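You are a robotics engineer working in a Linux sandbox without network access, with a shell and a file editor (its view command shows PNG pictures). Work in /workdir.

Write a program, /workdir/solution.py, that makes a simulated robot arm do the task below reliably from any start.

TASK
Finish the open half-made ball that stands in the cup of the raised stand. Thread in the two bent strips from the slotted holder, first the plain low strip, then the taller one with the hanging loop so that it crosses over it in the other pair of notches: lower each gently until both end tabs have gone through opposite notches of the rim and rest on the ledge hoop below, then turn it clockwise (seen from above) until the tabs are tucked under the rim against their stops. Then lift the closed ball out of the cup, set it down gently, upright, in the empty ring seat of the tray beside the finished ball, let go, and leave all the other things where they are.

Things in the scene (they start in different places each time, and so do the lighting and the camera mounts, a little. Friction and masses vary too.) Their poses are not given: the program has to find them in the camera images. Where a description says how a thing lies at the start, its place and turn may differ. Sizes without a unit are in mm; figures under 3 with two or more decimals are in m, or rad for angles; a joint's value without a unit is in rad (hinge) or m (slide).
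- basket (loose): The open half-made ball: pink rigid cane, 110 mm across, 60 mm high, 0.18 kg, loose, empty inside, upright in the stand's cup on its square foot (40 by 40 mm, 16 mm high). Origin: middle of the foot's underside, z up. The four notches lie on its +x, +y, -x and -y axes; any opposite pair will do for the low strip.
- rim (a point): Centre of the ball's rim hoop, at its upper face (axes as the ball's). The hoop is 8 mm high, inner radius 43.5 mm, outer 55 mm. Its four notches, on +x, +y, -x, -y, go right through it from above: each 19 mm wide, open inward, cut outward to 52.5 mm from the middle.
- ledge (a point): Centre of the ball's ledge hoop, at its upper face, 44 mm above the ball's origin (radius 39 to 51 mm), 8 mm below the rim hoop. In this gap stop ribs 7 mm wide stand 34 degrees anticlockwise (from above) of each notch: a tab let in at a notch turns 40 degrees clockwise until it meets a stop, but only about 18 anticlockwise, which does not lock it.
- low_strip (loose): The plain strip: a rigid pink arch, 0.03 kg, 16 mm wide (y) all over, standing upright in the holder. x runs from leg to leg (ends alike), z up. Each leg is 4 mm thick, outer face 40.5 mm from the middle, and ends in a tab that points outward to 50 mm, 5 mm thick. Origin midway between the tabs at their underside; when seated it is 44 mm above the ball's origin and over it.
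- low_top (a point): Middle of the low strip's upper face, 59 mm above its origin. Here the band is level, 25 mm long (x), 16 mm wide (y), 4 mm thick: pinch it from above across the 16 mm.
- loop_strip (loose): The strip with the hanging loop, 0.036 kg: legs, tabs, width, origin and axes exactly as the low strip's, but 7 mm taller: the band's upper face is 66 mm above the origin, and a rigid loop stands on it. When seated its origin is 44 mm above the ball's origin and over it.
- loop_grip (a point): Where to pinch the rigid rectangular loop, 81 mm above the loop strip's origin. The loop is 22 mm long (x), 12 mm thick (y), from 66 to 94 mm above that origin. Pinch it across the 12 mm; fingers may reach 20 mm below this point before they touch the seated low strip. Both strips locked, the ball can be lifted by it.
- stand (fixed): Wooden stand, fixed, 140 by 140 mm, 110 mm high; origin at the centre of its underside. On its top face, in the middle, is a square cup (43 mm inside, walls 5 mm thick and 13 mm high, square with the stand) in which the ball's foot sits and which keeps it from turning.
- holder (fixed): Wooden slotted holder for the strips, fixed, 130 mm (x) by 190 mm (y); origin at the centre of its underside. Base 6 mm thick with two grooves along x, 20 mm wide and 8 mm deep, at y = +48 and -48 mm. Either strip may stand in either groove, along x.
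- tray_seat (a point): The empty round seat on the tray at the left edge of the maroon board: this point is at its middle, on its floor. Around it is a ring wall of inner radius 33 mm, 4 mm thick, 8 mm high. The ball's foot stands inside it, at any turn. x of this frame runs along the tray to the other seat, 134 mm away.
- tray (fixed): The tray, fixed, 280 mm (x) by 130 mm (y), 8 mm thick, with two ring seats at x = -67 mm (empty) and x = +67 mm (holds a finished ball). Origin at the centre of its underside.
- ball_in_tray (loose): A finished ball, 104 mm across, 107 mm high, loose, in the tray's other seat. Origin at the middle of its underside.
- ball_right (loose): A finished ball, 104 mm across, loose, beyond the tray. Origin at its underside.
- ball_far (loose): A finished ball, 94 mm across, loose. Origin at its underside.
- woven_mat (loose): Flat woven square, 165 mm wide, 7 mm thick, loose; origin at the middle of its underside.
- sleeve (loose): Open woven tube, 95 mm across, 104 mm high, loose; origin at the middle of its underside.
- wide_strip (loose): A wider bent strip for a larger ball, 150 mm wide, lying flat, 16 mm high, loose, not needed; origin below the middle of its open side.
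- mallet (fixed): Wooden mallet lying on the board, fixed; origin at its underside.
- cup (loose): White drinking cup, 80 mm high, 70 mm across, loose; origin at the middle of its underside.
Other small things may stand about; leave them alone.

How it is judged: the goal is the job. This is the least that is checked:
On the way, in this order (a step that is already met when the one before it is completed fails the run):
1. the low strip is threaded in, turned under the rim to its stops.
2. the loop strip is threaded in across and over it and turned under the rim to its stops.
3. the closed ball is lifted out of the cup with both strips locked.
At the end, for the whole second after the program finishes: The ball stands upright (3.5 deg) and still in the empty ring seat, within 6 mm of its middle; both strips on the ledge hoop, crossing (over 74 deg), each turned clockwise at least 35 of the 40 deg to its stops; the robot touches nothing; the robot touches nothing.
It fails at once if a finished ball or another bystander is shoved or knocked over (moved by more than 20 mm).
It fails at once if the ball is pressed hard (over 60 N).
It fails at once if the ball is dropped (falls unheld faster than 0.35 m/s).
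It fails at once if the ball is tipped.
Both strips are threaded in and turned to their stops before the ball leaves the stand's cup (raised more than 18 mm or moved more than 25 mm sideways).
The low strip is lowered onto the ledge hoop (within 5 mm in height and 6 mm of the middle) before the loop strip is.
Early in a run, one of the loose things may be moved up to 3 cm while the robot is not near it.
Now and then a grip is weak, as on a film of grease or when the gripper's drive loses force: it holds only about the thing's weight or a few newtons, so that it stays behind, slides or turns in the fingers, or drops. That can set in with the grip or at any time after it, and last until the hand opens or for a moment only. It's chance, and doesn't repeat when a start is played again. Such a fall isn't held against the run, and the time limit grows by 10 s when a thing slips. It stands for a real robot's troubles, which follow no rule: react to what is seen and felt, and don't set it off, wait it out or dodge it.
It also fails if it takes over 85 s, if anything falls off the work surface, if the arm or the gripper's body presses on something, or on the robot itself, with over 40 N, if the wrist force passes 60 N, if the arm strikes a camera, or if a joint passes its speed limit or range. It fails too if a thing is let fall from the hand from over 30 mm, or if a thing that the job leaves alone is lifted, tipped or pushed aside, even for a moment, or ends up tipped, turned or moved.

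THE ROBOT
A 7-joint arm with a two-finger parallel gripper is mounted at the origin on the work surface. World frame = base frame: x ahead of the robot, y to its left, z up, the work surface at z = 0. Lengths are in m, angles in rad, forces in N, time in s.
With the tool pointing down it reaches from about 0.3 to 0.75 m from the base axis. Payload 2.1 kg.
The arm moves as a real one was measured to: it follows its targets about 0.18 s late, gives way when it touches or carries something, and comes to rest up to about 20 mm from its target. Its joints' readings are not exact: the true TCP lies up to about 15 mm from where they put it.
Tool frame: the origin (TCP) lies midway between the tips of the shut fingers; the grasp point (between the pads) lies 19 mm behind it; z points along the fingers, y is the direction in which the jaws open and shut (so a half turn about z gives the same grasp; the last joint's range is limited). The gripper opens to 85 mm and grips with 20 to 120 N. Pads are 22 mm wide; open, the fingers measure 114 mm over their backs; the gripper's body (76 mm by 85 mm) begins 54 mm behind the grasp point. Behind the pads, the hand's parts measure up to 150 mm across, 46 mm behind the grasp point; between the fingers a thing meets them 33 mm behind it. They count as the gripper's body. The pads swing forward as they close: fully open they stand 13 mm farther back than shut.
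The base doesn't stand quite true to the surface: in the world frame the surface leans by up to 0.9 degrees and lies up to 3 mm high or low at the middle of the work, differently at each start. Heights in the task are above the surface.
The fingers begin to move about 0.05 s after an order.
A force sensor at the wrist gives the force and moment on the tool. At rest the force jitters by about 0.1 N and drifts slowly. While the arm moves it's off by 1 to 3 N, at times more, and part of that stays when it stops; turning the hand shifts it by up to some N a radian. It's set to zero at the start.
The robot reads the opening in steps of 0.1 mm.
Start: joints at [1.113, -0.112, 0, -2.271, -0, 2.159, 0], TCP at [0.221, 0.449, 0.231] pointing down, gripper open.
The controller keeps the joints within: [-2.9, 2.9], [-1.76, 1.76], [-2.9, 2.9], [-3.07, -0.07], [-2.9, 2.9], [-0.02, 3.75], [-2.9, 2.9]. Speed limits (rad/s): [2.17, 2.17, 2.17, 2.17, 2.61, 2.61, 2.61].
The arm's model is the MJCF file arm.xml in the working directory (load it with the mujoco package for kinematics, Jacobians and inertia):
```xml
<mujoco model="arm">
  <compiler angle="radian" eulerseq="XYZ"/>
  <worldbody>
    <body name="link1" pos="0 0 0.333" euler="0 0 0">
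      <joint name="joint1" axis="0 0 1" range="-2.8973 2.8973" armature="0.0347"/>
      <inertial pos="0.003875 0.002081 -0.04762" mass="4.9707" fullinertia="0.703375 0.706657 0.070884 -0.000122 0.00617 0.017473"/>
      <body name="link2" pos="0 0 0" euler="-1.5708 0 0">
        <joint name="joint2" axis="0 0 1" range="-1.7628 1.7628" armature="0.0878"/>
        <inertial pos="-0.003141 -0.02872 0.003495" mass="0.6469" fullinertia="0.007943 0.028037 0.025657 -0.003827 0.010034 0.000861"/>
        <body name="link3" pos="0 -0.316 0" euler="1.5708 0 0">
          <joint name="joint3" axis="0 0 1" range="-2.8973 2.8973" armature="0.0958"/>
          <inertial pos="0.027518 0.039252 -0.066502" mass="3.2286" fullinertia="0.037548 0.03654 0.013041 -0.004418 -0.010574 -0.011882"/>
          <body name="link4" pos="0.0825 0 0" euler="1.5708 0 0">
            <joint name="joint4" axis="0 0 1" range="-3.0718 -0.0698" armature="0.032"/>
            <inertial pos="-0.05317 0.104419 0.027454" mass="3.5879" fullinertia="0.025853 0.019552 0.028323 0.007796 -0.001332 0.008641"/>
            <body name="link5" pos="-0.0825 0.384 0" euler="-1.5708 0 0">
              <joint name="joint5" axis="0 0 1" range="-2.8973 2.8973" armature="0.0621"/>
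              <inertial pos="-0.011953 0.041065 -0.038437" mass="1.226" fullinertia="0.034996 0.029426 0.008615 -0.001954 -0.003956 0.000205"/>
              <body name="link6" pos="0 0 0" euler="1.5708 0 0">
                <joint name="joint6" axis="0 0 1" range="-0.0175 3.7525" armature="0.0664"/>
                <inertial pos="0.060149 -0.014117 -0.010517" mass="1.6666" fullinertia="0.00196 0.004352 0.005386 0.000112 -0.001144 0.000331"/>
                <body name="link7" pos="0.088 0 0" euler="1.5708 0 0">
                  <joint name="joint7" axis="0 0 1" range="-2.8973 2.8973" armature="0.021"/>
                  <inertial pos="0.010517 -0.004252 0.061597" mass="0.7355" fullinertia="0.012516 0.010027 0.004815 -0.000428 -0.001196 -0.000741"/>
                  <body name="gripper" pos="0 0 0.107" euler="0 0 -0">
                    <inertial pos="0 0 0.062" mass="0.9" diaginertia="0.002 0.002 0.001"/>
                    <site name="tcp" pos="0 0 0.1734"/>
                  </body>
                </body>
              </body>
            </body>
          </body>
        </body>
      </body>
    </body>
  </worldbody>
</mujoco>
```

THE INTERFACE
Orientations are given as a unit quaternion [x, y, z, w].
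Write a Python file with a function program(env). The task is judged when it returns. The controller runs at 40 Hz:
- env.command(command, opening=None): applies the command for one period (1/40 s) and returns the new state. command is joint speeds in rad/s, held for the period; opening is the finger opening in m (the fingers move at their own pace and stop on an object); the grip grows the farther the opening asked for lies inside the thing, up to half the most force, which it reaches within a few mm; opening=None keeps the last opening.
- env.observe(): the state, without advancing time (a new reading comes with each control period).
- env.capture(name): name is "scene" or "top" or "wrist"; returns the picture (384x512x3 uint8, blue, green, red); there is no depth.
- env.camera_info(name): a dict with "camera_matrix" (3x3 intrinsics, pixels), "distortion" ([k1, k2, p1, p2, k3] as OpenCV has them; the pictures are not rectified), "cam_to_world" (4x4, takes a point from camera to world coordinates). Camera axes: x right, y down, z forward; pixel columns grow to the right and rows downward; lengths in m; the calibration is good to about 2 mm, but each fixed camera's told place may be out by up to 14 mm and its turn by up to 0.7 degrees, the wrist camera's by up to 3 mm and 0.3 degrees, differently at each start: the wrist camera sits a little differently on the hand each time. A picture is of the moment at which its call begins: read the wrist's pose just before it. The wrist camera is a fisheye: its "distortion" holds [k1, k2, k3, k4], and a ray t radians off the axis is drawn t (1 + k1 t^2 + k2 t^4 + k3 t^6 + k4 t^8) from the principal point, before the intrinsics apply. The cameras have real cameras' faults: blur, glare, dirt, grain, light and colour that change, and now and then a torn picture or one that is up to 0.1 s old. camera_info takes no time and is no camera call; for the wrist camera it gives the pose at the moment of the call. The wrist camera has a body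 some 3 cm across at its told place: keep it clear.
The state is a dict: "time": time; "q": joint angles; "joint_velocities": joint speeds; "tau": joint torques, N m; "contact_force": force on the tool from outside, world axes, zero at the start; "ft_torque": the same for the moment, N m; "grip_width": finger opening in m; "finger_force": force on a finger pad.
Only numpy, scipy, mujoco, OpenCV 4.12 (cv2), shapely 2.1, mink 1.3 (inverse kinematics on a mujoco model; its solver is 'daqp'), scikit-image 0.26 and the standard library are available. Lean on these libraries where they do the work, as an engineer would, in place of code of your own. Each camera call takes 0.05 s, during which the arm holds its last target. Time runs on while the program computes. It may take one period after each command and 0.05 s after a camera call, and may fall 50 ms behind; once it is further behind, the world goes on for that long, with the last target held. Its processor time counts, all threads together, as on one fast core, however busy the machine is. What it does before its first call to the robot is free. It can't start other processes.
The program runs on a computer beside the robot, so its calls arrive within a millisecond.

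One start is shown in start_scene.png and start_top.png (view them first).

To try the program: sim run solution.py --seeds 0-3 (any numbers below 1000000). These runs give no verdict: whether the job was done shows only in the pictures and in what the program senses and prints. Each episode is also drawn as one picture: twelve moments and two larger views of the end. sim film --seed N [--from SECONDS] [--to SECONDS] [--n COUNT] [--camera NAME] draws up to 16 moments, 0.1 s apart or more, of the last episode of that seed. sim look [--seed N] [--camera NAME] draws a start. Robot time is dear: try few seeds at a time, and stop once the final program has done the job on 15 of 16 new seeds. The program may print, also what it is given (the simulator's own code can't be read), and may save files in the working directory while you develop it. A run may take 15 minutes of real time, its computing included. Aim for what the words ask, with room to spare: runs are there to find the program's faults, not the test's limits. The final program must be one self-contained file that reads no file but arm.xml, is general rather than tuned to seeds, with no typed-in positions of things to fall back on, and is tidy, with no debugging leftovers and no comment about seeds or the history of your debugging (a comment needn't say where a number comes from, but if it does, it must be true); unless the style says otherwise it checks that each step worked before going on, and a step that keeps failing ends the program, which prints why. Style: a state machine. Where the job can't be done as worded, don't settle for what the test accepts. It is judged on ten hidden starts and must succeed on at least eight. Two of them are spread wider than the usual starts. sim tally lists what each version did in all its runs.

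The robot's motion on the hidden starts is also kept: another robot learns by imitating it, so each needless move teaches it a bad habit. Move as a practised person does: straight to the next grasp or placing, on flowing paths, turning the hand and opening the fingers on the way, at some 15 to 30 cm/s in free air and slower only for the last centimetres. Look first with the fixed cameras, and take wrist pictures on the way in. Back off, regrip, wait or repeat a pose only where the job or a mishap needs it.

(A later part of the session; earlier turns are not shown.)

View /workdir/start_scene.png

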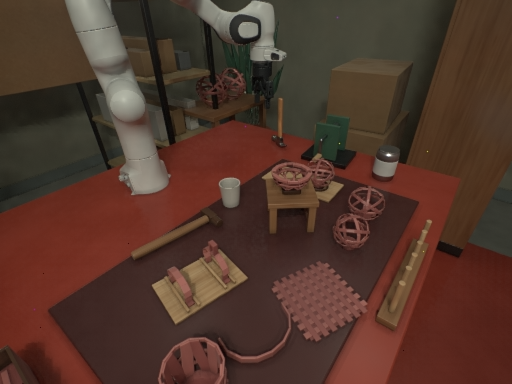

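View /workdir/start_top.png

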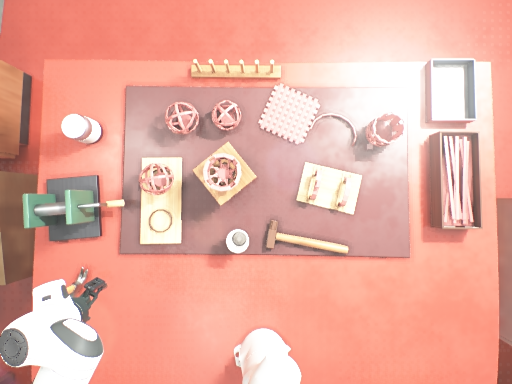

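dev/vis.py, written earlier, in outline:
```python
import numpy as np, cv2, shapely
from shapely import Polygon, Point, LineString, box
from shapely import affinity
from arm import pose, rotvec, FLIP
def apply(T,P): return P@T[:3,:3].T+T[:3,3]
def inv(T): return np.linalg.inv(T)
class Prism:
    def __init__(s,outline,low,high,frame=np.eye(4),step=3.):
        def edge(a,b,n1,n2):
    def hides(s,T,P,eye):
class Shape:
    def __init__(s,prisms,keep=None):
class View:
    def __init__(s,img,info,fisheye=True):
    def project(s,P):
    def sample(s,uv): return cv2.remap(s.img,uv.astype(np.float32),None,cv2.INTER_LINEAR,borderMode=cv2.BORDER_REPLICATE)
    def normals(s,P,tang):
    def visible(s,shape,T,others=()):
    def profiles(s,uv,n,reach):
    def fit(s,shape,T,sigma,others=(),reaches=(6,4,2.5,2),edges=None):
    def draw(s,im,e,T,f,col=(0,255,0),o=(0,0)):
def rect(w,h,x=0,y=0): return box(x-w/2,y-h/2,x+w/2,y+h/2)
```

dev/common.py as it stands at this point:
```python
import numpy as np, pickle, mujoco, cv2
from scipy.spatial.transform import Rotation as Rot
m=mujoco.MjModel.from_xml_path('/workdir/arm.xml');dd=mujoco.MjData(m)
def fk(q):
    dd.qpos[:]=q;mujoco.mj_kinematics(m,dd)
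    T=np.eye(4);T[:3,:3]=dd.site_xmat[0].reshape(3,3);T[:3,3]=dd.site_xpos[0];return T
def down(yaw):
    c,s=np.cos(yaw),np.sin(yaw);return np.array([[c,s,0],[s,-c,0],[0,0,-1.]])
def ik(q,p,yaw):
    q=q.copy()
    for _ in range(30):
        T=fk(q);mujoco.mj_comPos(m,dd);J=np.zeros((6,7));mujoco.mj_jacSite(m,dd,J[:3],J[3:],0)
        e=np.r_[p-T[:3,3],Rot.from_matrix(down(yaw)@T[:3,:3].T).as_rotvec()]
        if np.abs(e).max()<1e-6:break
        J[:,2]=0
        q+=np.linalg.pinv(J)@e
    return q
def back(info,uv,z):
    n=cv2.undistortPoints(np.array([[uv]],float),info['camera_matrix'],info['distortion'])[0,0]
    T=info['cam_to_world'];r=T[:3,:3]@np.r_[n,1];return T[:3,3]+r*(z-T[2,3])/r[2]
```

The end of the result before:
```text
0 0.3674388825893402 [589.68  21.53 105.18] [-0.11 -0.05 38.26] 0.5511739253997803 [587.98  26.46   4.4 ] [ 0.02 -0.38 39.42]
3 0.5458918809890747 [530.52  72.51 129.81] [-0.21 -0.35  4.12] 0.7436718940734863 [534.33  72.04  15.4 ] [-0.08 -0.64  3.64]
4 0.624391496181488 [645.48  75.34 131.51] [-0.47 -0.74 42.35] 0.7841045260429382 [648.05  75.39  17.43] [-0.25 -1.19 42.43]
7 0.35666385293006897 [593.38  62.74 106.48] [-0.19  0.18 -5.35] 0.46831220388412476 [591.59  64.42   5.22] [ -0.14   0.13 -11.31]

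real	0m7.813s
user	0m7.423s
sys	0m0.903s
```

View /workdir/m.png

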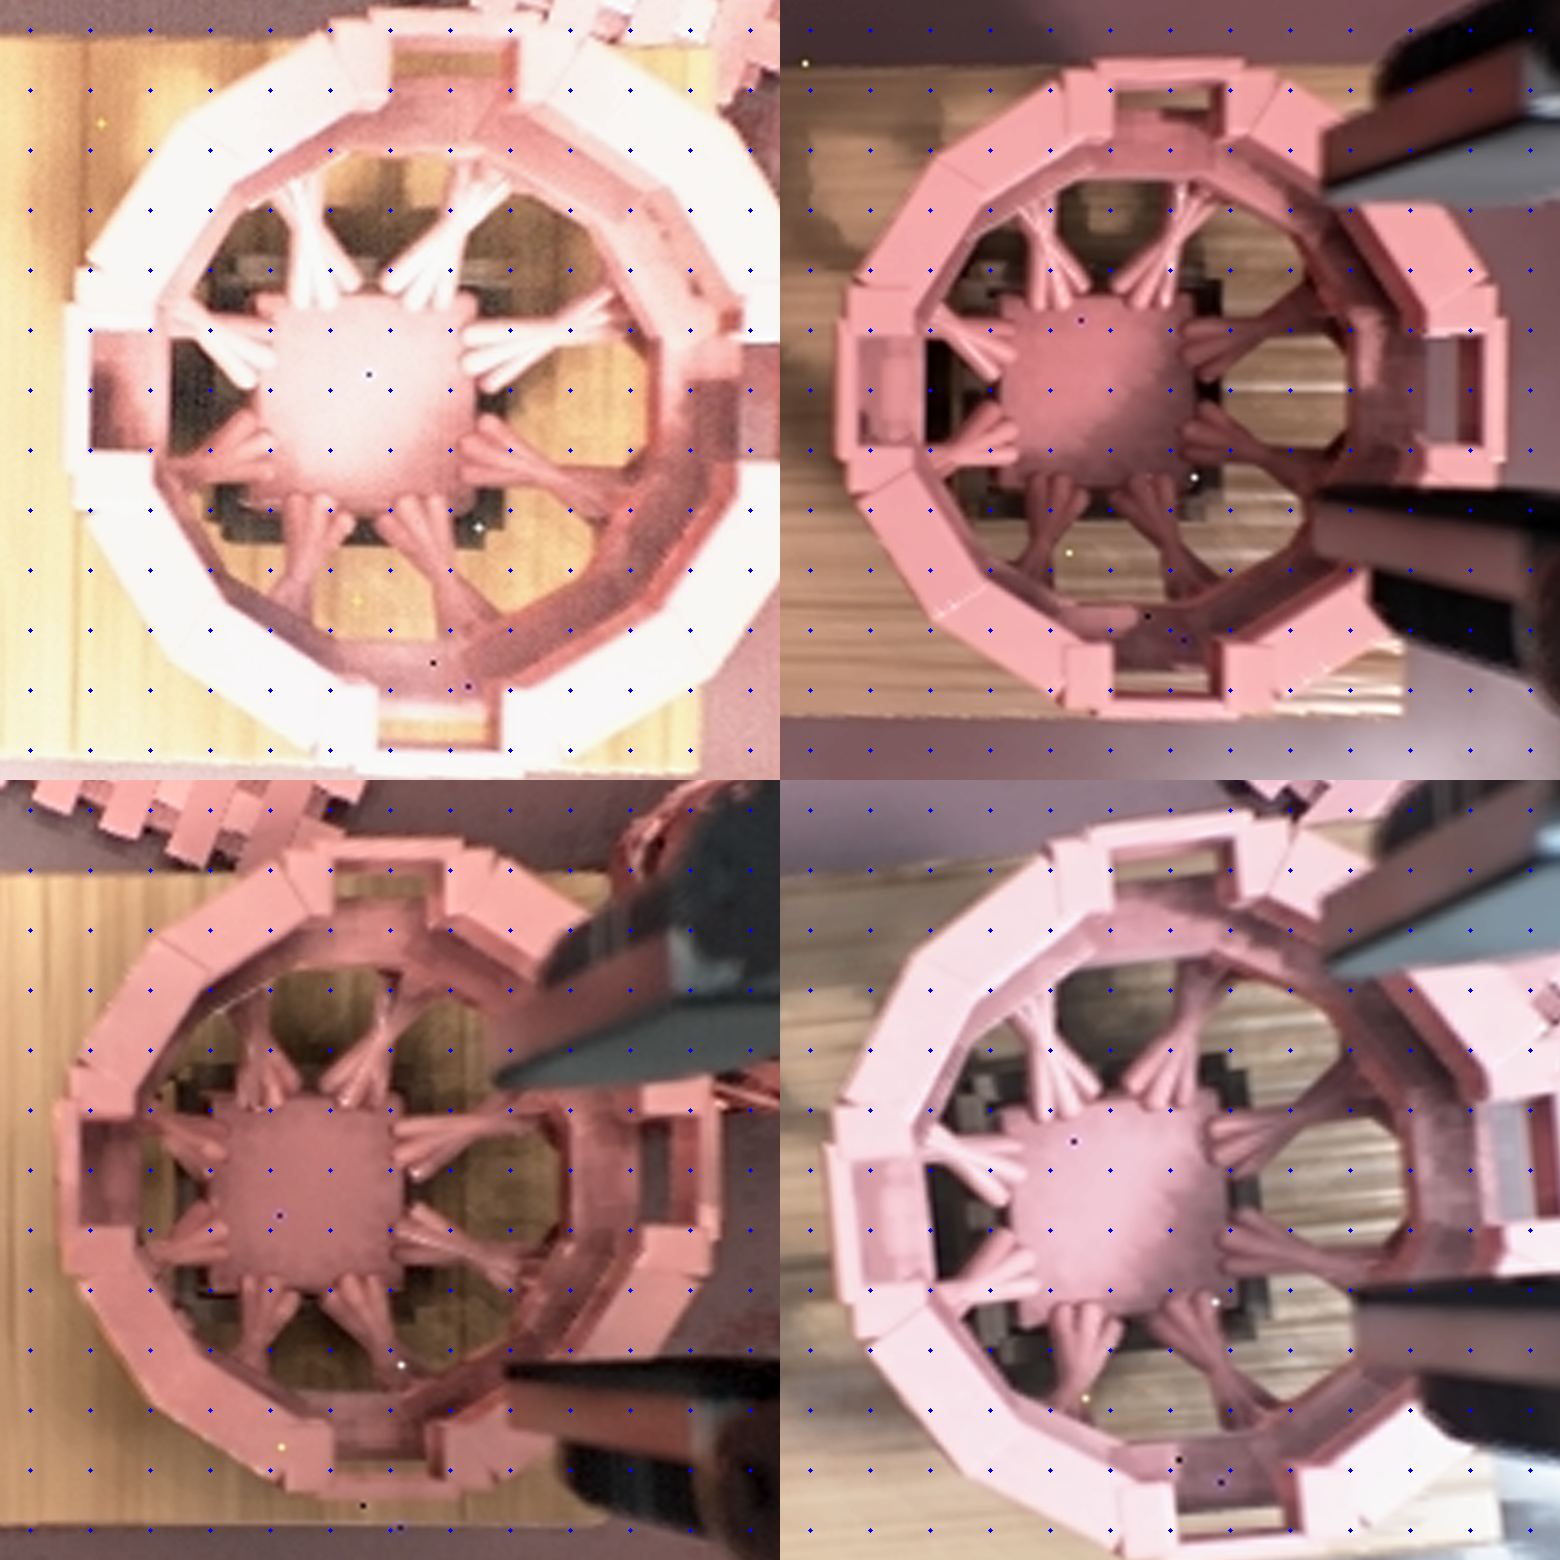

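```bash
cd /workdir; cat > dev/m2.py <<'E'
import sys;sys.path.insert(0,'dev')
from vis import *
from common import fk
import pickle,time,collections
np.set_printoptions(precision=2,suppress=True,linewidth=200)
STAND=Shape([Prism(rect(140,140),98,110,step=5)],lambda p:p[:,2]>109.9)
def rot(g,a): return affinity.rotate(g,a,origin=(0,0))
def ngon(n,ap,ph): return Polygon([(ap/np.cos(np.pi/n)*np.cos(a),ap/np.cos(np.pi/n)*np.sin(a)) for a in np.arange(n)*2*np.pi/n+np.radians(ph)])
def rim():
    parts=[box(52.5,-12.5,56.5,12.5),box(43.5,9.5,55,17.5),box(43.5,-17.5,55,-9.5),rot(box(43.5,-13.2,55,13.2),31.5),rot(box(43.5,-13.2,55,13.2),58.5)]
    return shapely.union_all([rot(p,a) for p in parts for a in(0,90,180,270)]).buffer(.4,join_style='mitre').buffer(-.4,join_style='mitre')
RIM=Shape([Prism(rim(),52,60)],lambda p:p[:,2]>59.9)
def hand(w): return Shape([Prism(box(w/2,-60,w/2+12,0).union(box(-w/2-12,-60,-w/2,0)),-12,12,np.array([[0,0,1,0],[1,0,0,0],[0,1,0,0],[0,0,0,1.]])),Prism(box(w/2+4,-90,70,-30).union(box(-70,-90,-w/2-4,-30)),-18,18,np.array([[0,0,1,0],[1,0,0,0],[0,1,0,0],[0,0,0,1.]]))])
if __name__=='__main__':
  init={0:(.593,.023,.112,39),3:(0.532,0.072,.123,4),4:(0.647,0.075,.125,42.3),7:(0.598,0.063,.119,-11)}
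  out=[];acc=collections.defaultdict(list)
  for sd,i in [(0,6),(0,3),(3,0),(3,1),(3,2),(4,0),(4,1),(4,2),(7,0),(7,1),(7,2)]:
    pics=pickle.load(open('data/p1.pkl' if sd==0 else f'data/p2_{sd}.pkl','rb'))[1];v=View(pics[i][2],pics[i][1]);x,y,z,a=init[sd];best=(0,);H=[(hand(pics[i][0]['grip_width']*1e3),fk(pics[i][0]['q']))]
    for dx in np.arange(-.008,.009,.004):
      for dy in np.arange(-.008,.009,.004):
       for dz in (-.006,.006):
        T=pose((x+dx,y+dy,z+dz),(0,0,np.radians(a)));r=v.fit(RIM,T,[.01]*3+[.02,.02,.1],H,reaches=(8,6,4,3,2))
        if r[1]>best[0]:best=(r[1],r[0])
    T,q0,_=v.fit(RIM,best[1],[.01]*3+[.02,.02,.1],H);e,res,w0,w=v.last
    uv,n,L=v.normals(apply(T,e[:,0]),e[:,1]@T[:3,:3].T);nn=np.cross(e[:,1],[0,0,1]);gain=((v.project(apply(T,e[:,0]+nn*1e-3))-uv)*n).sum(1)
    for p,t,r,ww in zip(e[:,0],e[:,1],res/gain,w0):
        p=np.sort(np.abs(p[:2]))[::-1]*1e3
        if ww>.5:acc[tuple(np.round(p).tolist())].append(r)
    S,q,_=v.fit(STAND,T@pose((0,0,-.11)),[.01]*3+[.02,.02,.1],[(RIM,T)]+H,reaches=(8,6,4,3,2));print(sd,round(q0,2),apply(T,np.array([0,0,.06]))*1e3,rotvec(T[:3,:3])*57.3,round(q,2),apply(S,np.array([0,0,.11]))*1e3,rotvec(S[:3,:3])*57.3)
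    if (sd,i) in[(0,6),(3,1),(4,0),(7,1)]:
        o=np.rint(v.project(apply(T,np.array([0,0,.06])))-110).astype(int);im=cv2.convertScaleAbs(cv2.resize(v.raw[o[1]:o[1]+220,o[0]:o[0]+220],None,fx=3.5,fy=3.5,interpolation=cv2.INTER_CUBIC),alpha=1.35);v.draw(im,e,T,3.5,o=o);out.append(im)
  for k in sorted(acc):print(k,len(acc[k]),np.median(acc[k]).round(2))
  cv2.imwrite('m.png',np.vstack([np.hstack(out[:2]),np.hstack(out[2:])]))
E
time python dev/m2.py
```

View /workdir/m.png

```text
0 0.87 [588.78  23.34 190.74] [-0.17 -1.4  39.36] 0.82 [589.73  23.41 131.17] [-0.73 -1.94 39.26]
0 0.74 [590.14  21.34 191.22] [-0.29 -0.5  39.31] 0.85 [590.9   21.63 131.01] [-0.67 -1.22 39.34]
3 0.95 [531.72  72.83 184.82] [-0.47 -2.43  4.07] 0.83 [533.15  72.19 125.04] [-0.39 -1.63  3.61]
3 0.77 [531.01  73.57 184.81] [-0.86 -2.91  3.97] 0.68 [532.47  72.69 127.42] [-0.79 -4.15  3.04]
3 0.87 [531.15  72.21 185.13] [-1.72 -1.71  4.06] 0.76 [532.5   72.02 125.36] [-1.24 -2.26  4.  ]
4 0.87 [645.89  76.16 186.74] [-1.02 -1.78 42.19] 0.85 [645.71  75.14 127.54] [-0.64 -2.45 42.37]
4 0.78 [644.83  76.66 188.3 ] [-0.35 -0.2  42.55] 0.86 [644.79  75.27 128.05] [ 0.04 -1.08 42.4 ]
4 0.76 [646.33  75.79 186.53] [-0.96 -1.45 42.44] 0.87 [645.97  75.3  127.63] [-1.16 -1.54 42.46]
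7 0.94 [590.91  67.83 189.95] [  0.1   -1.92 -10.88] 0.67 [591.93  67.59 132.2 ] [  0.14  -2.86 -11.84]
7 0.74 [589.98  68.47 190.18] [  0.11  -2.16 -10.77] 0.68 [591.    68.53 129.63] [  0.21  -1.68 -12.02]
7 0.75 [589.45  67.25 189.94] [ -0.78  -1.1  -10.82] 0.73 [590.38  67.68 130.01] [ -0.24  -2.07 -11.04]
(32.0, 30.0) 59 0.15
(34.0, 28.0) 63 0.1
(35.0, 26.0) 63 0.07
(37.0, 23.0) 63 -0.0
(38.0, 21.0) 65 -0.09
(40.0, 18.0) 66 -0.13
(41.0, 16.0) 65 -0.19
(41.0, 39.0) 56 -0.05
(42.0, 36.0) 57 0.02
(43.0, 13.0) 68 -0.14
(44.0, 34.0) 57 0.04
(45.0, 10.0) 71 0.13
(45.0, 31.0) 61 0.06
(47.0, 29.0) 64 0.16
(48.0, 10.0) 68 0.13
(48.0, 26.0) 63 0.19
(50.0, 24.0) 62 0.23
(51.0, 10.0) 67 0.08
(51.0, 21.0) 64 0.27
(52.0, 2.0) 69 -0.11
(52.0, 5.0) 68 -0.17
(52.0, 8.0) 68 -0.16
(53.0, 19.0) 59 0.13
(55.0, 14.0) 66 -0.3
(55.0, 16.0) 63 -0.26
(56.0, 2.0) 68 -0.21
(56.0, 5.0) 68 -0.22
(56.0, 8.0) 69 -0.24
(56.0, 11.0) 67 -0.23

real	0m7.448s
user	0m7.677s
sys	0m0.257s
```

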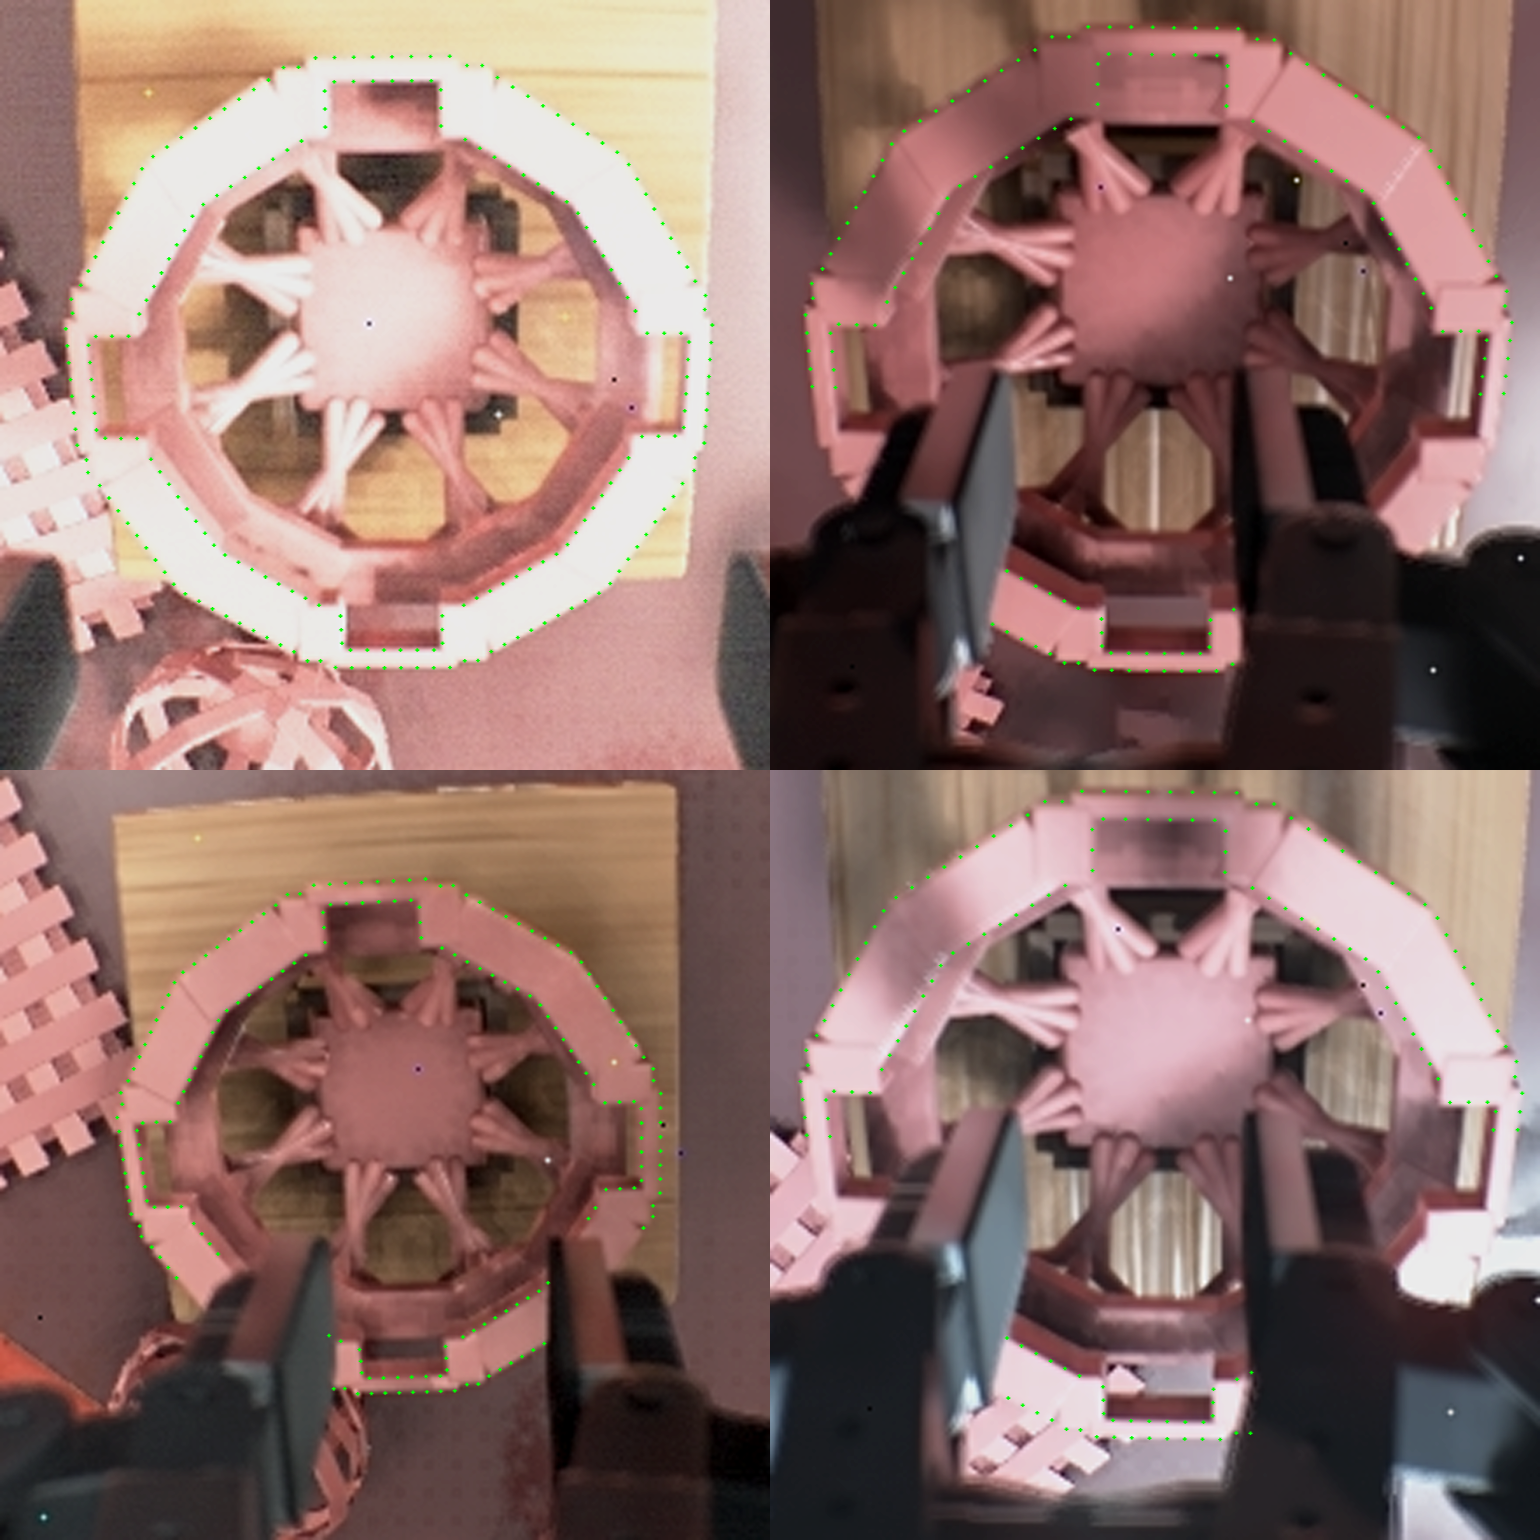

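```bash
cd /workdir; cat > dev/m3.py <<'E'
import sys;sys.path.insert(0,'dev')
from m2 import *
from scipy.optimize import minimize
rails=shapely.union_all([rect(124,5,0,y+s*12.5) for y in(48,-48) for s in(1,-1)])
HOLDER=Shape([Prism(rect(130,190),0,6,step=6),Prism(rails,6,14,step=8)],lambda p:(p[:,2]>13.9)|((p[:,2]>5.9)&((np.abs(p[:,0])>64.9)|(np.abs(p[:,1])>94.9))))
BASE=Shape([Prism(rect(130,190),0,6,step=6)],lambda p:p[:,2]>5.9)
def strip(v,top,loop):
    half=[(38.5,0),*v,(12.2,top-2)];line=LineString(half+[(-x,z) for x,z in half[::-1]])
    o=line.buffer(2,cap_style='flat',join_style='mitre').union(box(36.5,0,50,5)).union(box(-50,0,-36.5,5))
    P=[Prism(o,-8,8,SIDE)]
    if loop:P.append(Prism(box(-11,66,11,94).difference(box(-7,66,7,90)),-6,6,SIDE))
    return Shape(P,lambda p:p[:,2]>4.9)
V={0:[(38.5,20),(46,28),(42,42),(31,52)],1:[(38.5,20),(46,30),(42,46),(31,58)]}
init={3:(0.484,-0.308,-10),4:(0.464,-0.328,14),7:(0.488,-0.192,2)}
if __name__=='__main__':
  data=[]
  for sd in(3,4,7):
   pics=pickle.load(open(f'data/p2_{sd}.pkl','rb'))[1];x,y,a=init[sd];T=None
   for i in(3,4,5,6):
    v=View(pics[i][2],pics[i][1]);H=[(hand(pics[i][0]['grip_width']*1e3),fk(pics[i][0]['q']))];best=(0,)
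    if T is None:
      for dx in np.arange(-.03,.031,.006):
       for dy in np.arange(-.03,.031,.006):
        r=v.fit(BASE,pose((x+dx,y+dy,.01),(0,0,np.radians(a))),[.01]*3+[.02,.02,.1],H,reaches=(8,6,4,3,2))
        if r[1]>best[0]:best=(r[1],r[0])
      T=best[1]
    T,q,_=v.fit(BASE,T,[.01]*3+[.03,.03,.1],H,reaches=(8,6,4,3,2));print(sd,i,round(q,2),T[:3,3]*1e3,rotvec(T[:3,:3])*57.3)
    data.append((sd,i,v,T,H))
  pickle.dump([(sd,i,T) for sd,i,v,T,H in data],open('data/holder.pkl','wb'))
  out=[]
  for sd,i,v,T,H in data:
    if (sd,i) in[(7,4),(3,5),(4,4),(4,5),(7,6),(3,6)]:
      for k in(-1,1):
        # rectify the strip's near side face
        c=apply(inv(T),v.eye);y=k*.048;y+=.008*np.sign(c[1]-y)
        if abs(c[1]-y)<.05: continue
        X,Z=np.meshgrid(np.arange(-65,65,1/6)*MM,np.arange(96,-4,-1/6)*MM);im=cv2.remap(v.raw,v.project(apply(T,np.stack([X,X*0+y,Z+.006],-1))).astype(np.float32),None,cv2.INTER_CUBIC)
        im=cv2.convertScaleAbs(im,alpha=1.35)
        for a in range(-60,61,10):
          for l in range(0,91,10): cv2.circle(im,((a+65)*6,(96-l)*6),2,(255,0,0),-1)
        out.append(im)
  cv2.imwrite('m.png',np.vstack([np.hstack(out[:2]),np.hstack(out[2:4]),np.hstack(out[4:6])]))
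E
time python dev/m3.py
```

View /workdir/m.png

```text
3 3 1.0 [ 493.79 -305.32   13.89] [ -0.67  -1.65 -11.9 ]
3 4 0.98 [ 494.29 -303.02   14.2 ] [ -0.43  -1.82 -11.82]
3 5 0.9 [ 492.84 -304.17   12.92] [ -0.58  -2.16 -11.81]
3 6 1.0 [ 491.23 -306.     12.83] [ -0.6   -1.66 -11.84]
4 3 1.0 [ 484.93 -339.75   19.96] [-1.2  -0.51 13.35]
4 4 0.93 [ 485.56 -337.74   20.72] [-1.17 -1.02 13.39]
4 5 0.97 [ 483.74 -338.34   19.44] [-1.91 -0.44 13.35]
4 6 1.0 [ 483.73 -340.48   18.62] [-1.55 -0.05 13.37]
7 3 0.96 [ 496.37 -194.55   16.56] [ 0.18 -1.57  1.03]
7 4 0.93 [ 496.49 -192.41   16.66] [ 0.3  -1.62  1.1 ]
7 5 0.94 [ 494.92 -193.77   15.75] [-0.34 -1.58  1.05]
7 6 1.0 [ 492.7  -195.92   15.45] [-0.33 -1.63  1.08]

real	0m3.536s
user	0m3.739s
sys	0m0.464s
```

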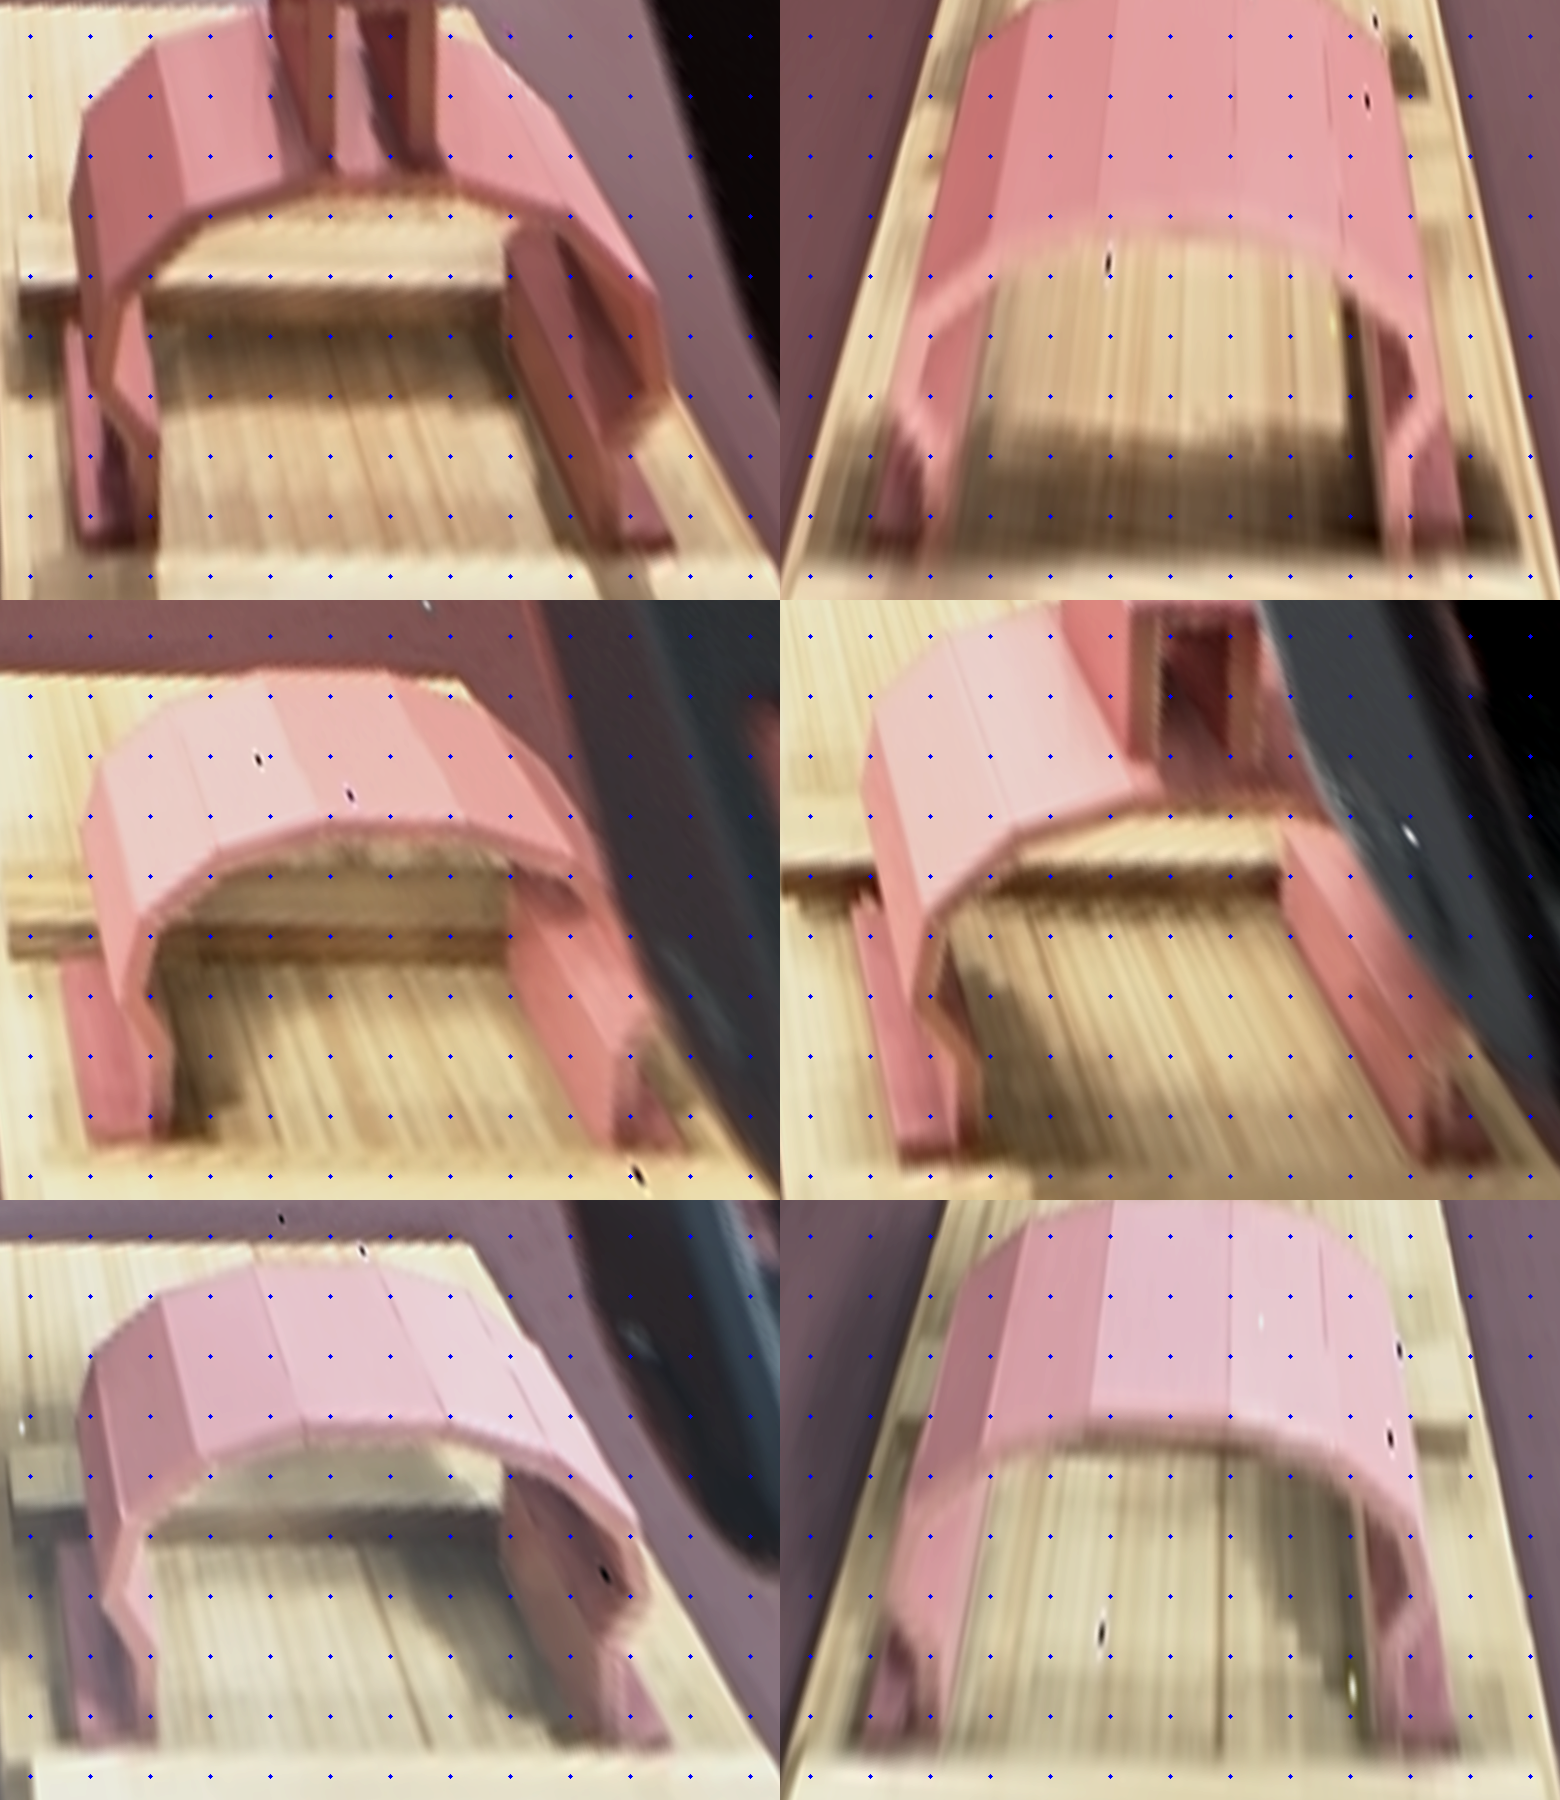

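```bash
cd /workdir; cat > dev/m4.py <<'E'
import sys;sys.path.insert(0,'dev')
from m3 import *
from scipy.optimize import least_squares
from scipy.spatial import cKDTree
D=[]
for sd,i,T in pickle.load(open('data/holder.pkl','rb')):
    if i==3: continue
    p=pickle.load(open(f'data/p2_{sd}.pkl','rb'))[1][i];D.append((sd,i,View(p[2],p[1]),T,[(hand(p[0]['grip_width']*1e3),fk(p[0]['q'])),(HOLDER,T)]))
V={0:[(38.5,19.5),(44.3,28.3),(41.2,42),(28,52.7)],1:[(38.5,19.5),(46,31),(43,47),(30,59)]}
out=[]
for loop in(0,1):
    top=66 if loop else 59;v0=np.array(V[loop],float);v0=np.r_[v0.ravel()[1:]]
    mk=lambda p:strip(np.r_[38.5,p].reshape(-1,2).tolist(),top,loop)
    def ev(p,show=False):
        S=mk(p);tot=[]
        for sd,i,v,T,H in D:
            U=T@pose((0,.048 if loop else -.048,.006));U,q,_=v.fit(S,U,[.004,.002,.0005,.003,.003,.02],H,reaches=(6,4,3,2));e,res,w0,w=v.last
            tot.append(np.mean(1-w0/(1+(res/.7)**2)))
            if show:
                print(loop,sd,i,round(q,2),(inv(T)@U)[:3,3]*1e3,rotvec((inv(T)@U)[:3,:3])*57.3)
                if sd==3:
                    o=np.maximum(0,np.rint(v.project(apply(U,np.array([0,0,.04])))-90).astype(int));im=cv2.convertScaleAbs(cv2.resize(v.raw[o[1]:o[1]+180,o[0]:o[0]+180],None,fx=3,fy=3,interpolation=cv2.INTER_CUBIC),alpha=1.35);v.draw(im,e,U,3,o=o);out.append(im)
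        return np.mean(tot)
    best=ev(v0)
    for st in(1.2,.8,.5,.3):
      for rep in range(2):
        for k in range(7):
            for s in(st,-st):
                p=v0.copy();p[k]+=s;c=ev(p)
                if c<best:best,v0=c,p;break
    print(best,v0);ev(v0,True)
cv2.imwrite('m.png',np.vstack([np.hstack(out[:3]),np.hstack(out[3:6])]))
# finger pads
P=[pickle.load(open(f'data/p2_{sd}.pkl','rb'))[1][3] for sd in(3,4,7)]+[pickle.load(open('data/p1.pkl','rb'))[1][i] for i in(2,10)]
out=[]
for p in P+P[:1]:
    v=View(p[2],p[1]);w=p[0]['grip_width']*1e3;tip=-13*(w/85)**2.2
    S=Shape([Prism(box(-11,w/2,11,w/2+7.5).union(box(-11,-w/2-7.5,11,-w/2)),tip-37.5,tip,step=2)]);T=fk(p[0]['q']);o=np.array([130,215])
    im=cv2.convertScaleAbs(cv2.resize(v.raw[215:345,130:380],None,fx=3.2,fy=3.2,interpolation=cv2.INTER_CUBIC),alpha=1.8);v.draw(im,v.visible(S,T),T,3.2,o=o);out.append(im)
cv2.imwrite('m2.png',np.vstack([np.hstack(out[:2]),np.hstack(out[2:4]),np.hstack(out[4:6])]))
E
time python dev/m4.py
```

View /workdir/m.png

View /workdir/m2.png

```text
0.39036261982144554 [19.2 44.3 28.  41.4 40.8 29.2 51.5]
0 3 4 0.67 [ -0.25 -48.3    6.04] [0.04 0.01 0.11]
0 3 5 0.76 [  0.21 -48.18   6.17] [-0.    0.03  0.  ]
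0 3 6 0.65 [ -0.38 -48.05   6.21] [ 0.08  0.01 -0.02]
0 4 4 0.68 [  0.84 -48.44   6.17] [-0.01  0.07 -0.25]
0 4 5 0.7 [  0.37 -48.88   6.06] [0.06 0.03 0.32]
0 4 6 0.7 [ -0.26 -48.62   6.3 ] [ 0.05  0.02 -0.23]
0 7 4 0.72 [ -1.71 -48.13   5.96] [ 0.  -0.   0.1]
0 7 5 0.77 [ -1.57 -48.5    6.21] [ 0.03 -0.01  0.21]
0 7 6 0.63 [ -1.99 -48.35   5.91] [0.06 0.05 0.28]
0.4520827570856743 [21.5 46.5 32.5 43.  47.7 30.8 59.5]
1 3 4 0.73 [-1.95 48.13  6.09] [-0.03 -0.09  0.22]
1 3 5 0.69 [-1.41 48.05  6.31] [-0.09  0.1   0.53]
1 3 6 0.74 [-2.06 48.02  5.88] [-0.04  0.01 -0.07]
1 4 4 0.47 [ 0.1  48.34  5.94] [ 0.07  0.02 -0.32]
1 4 5 0.67 [ 4.36 46.94  6.17] [0.07 0.04 0.21]
1 4 6 0.8 [ 4.13 47.62  6.1 ] [ 0.01 -0.03 -0.02]
1 7 4 0.58 [-0.75 48.39  5.94] [-0.  -0.  -0.6]
1 7 5 0.6 [ 3.72 47.57  6.27] [-0.04  0.08  0.57]
1 7 6 0.63 [ 4.04 47.9   6.15] [-0.05  0.04 -0.12]

real	0m11.358s
user	0m11.796s
sys	0m0.208s
```

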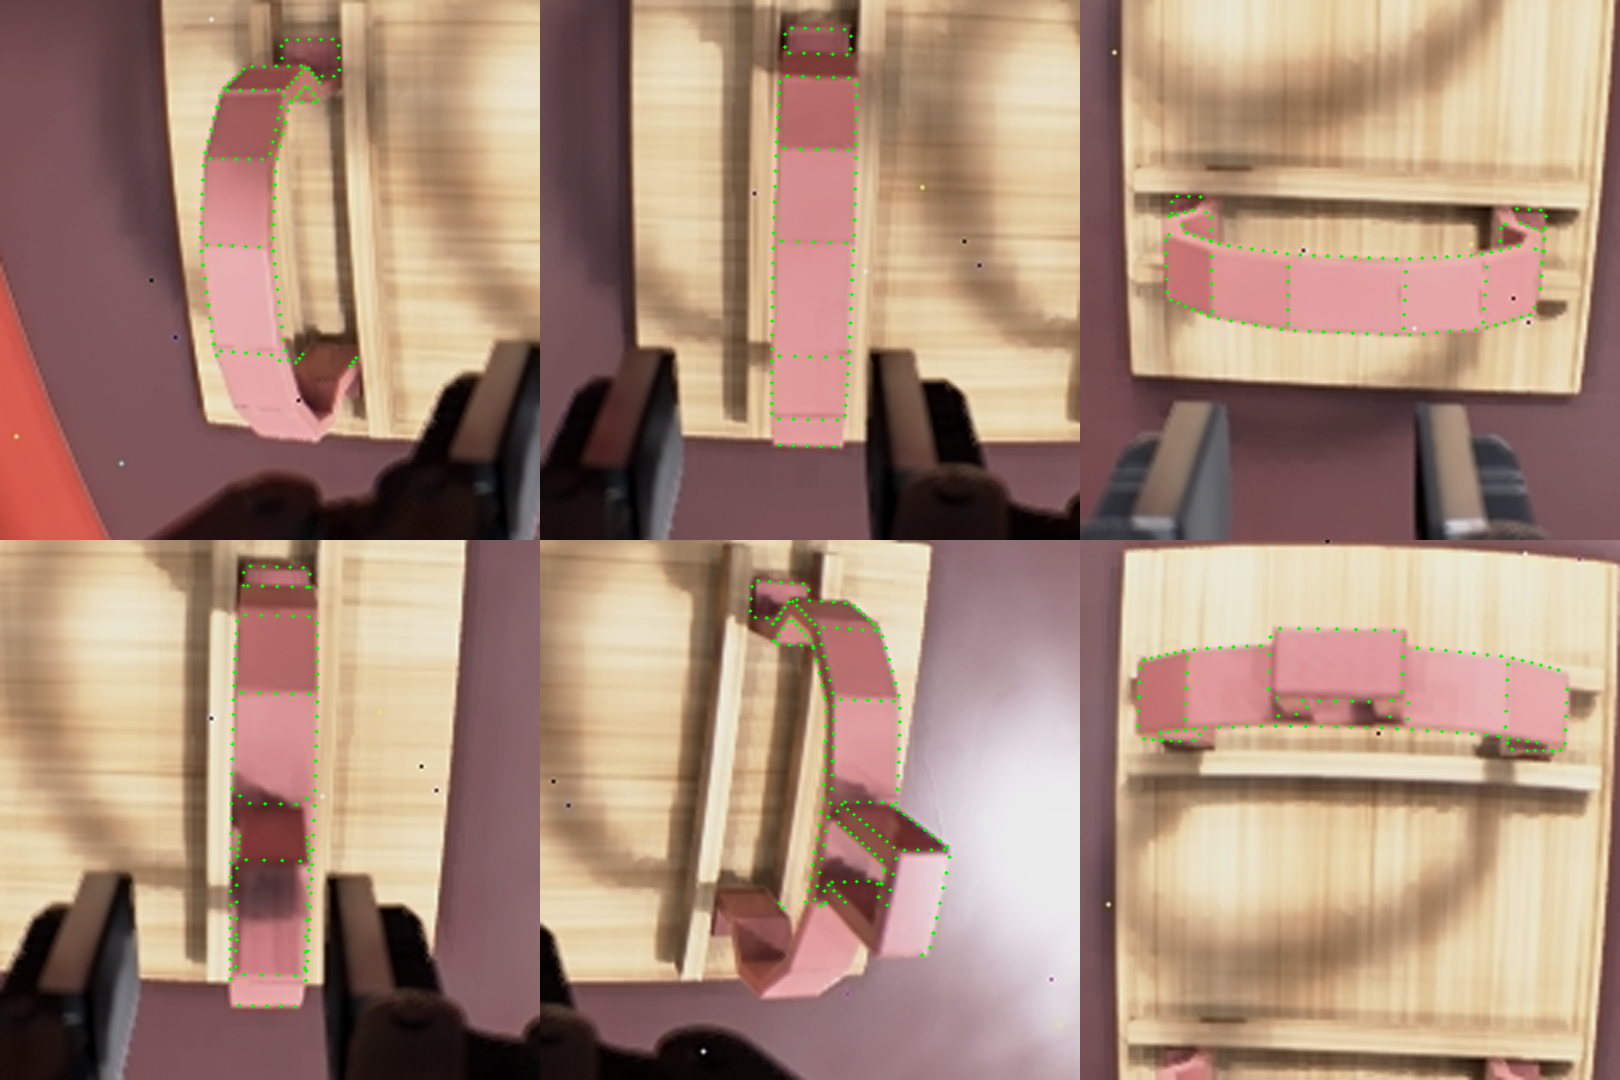

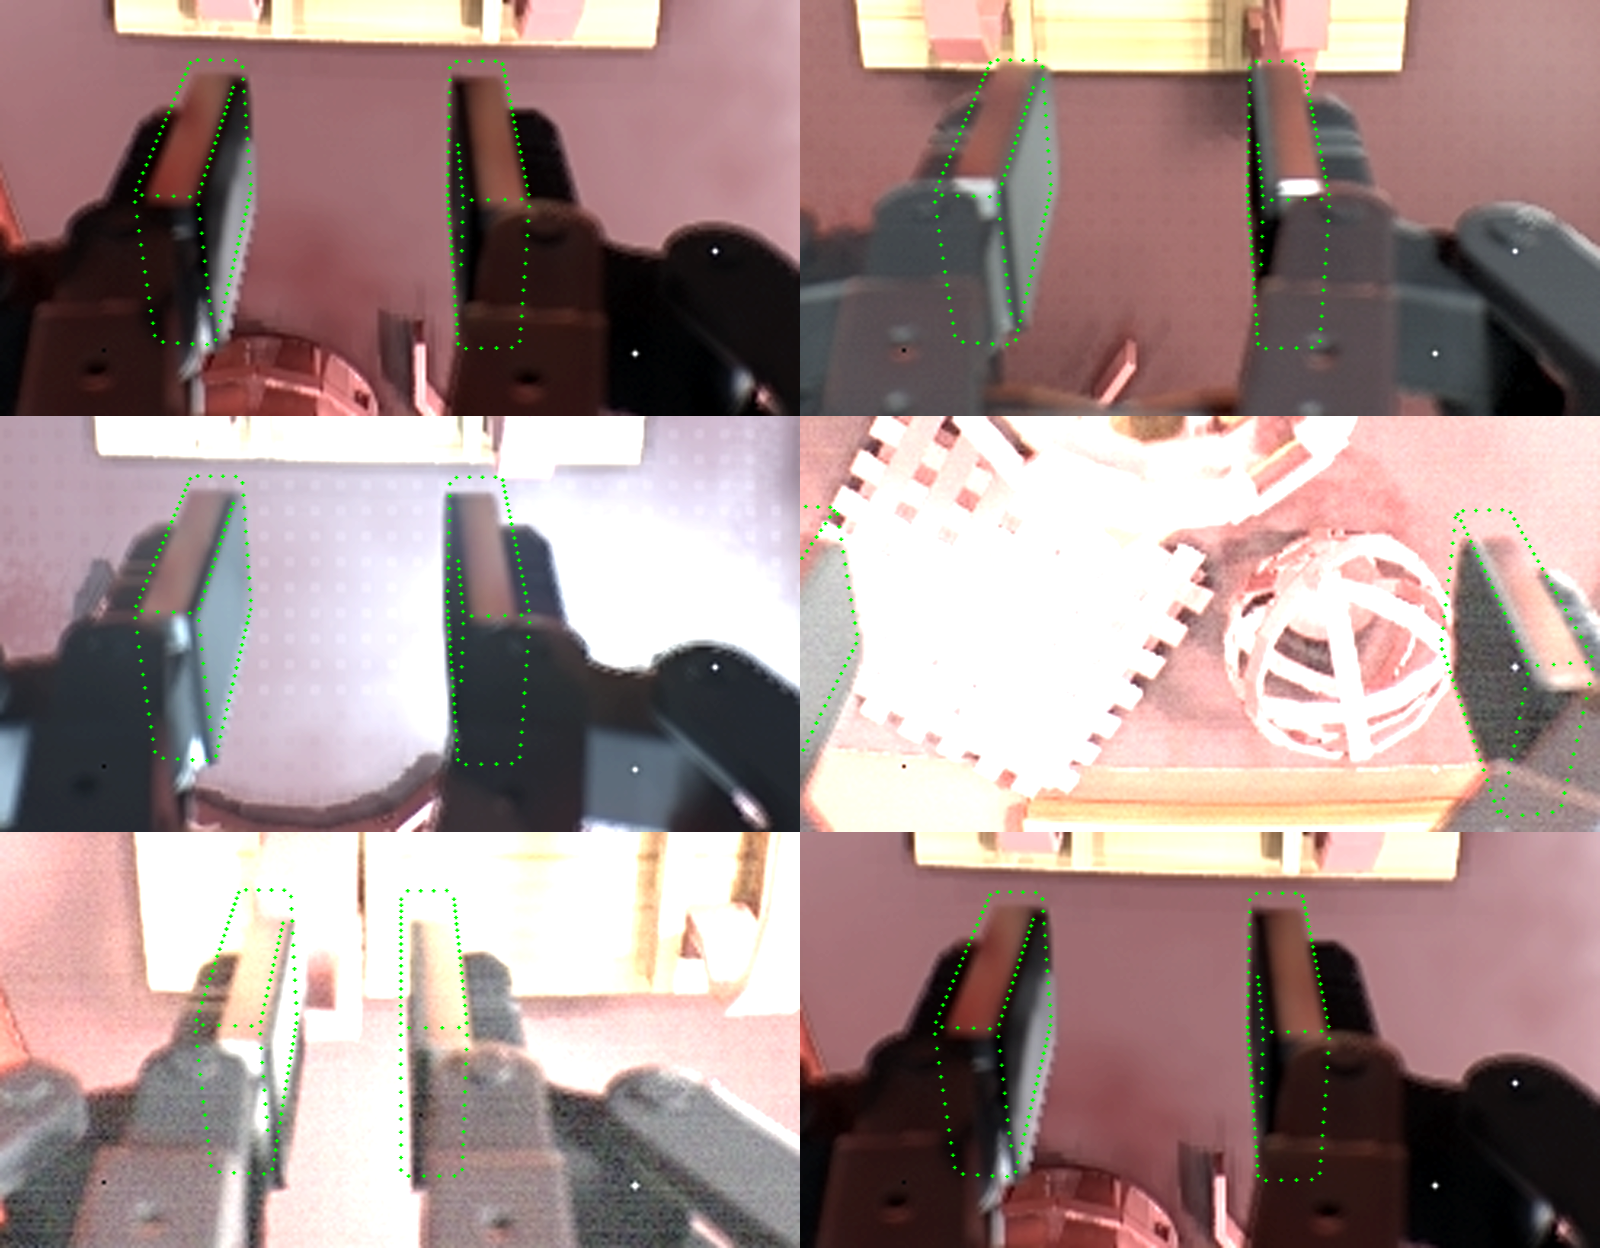

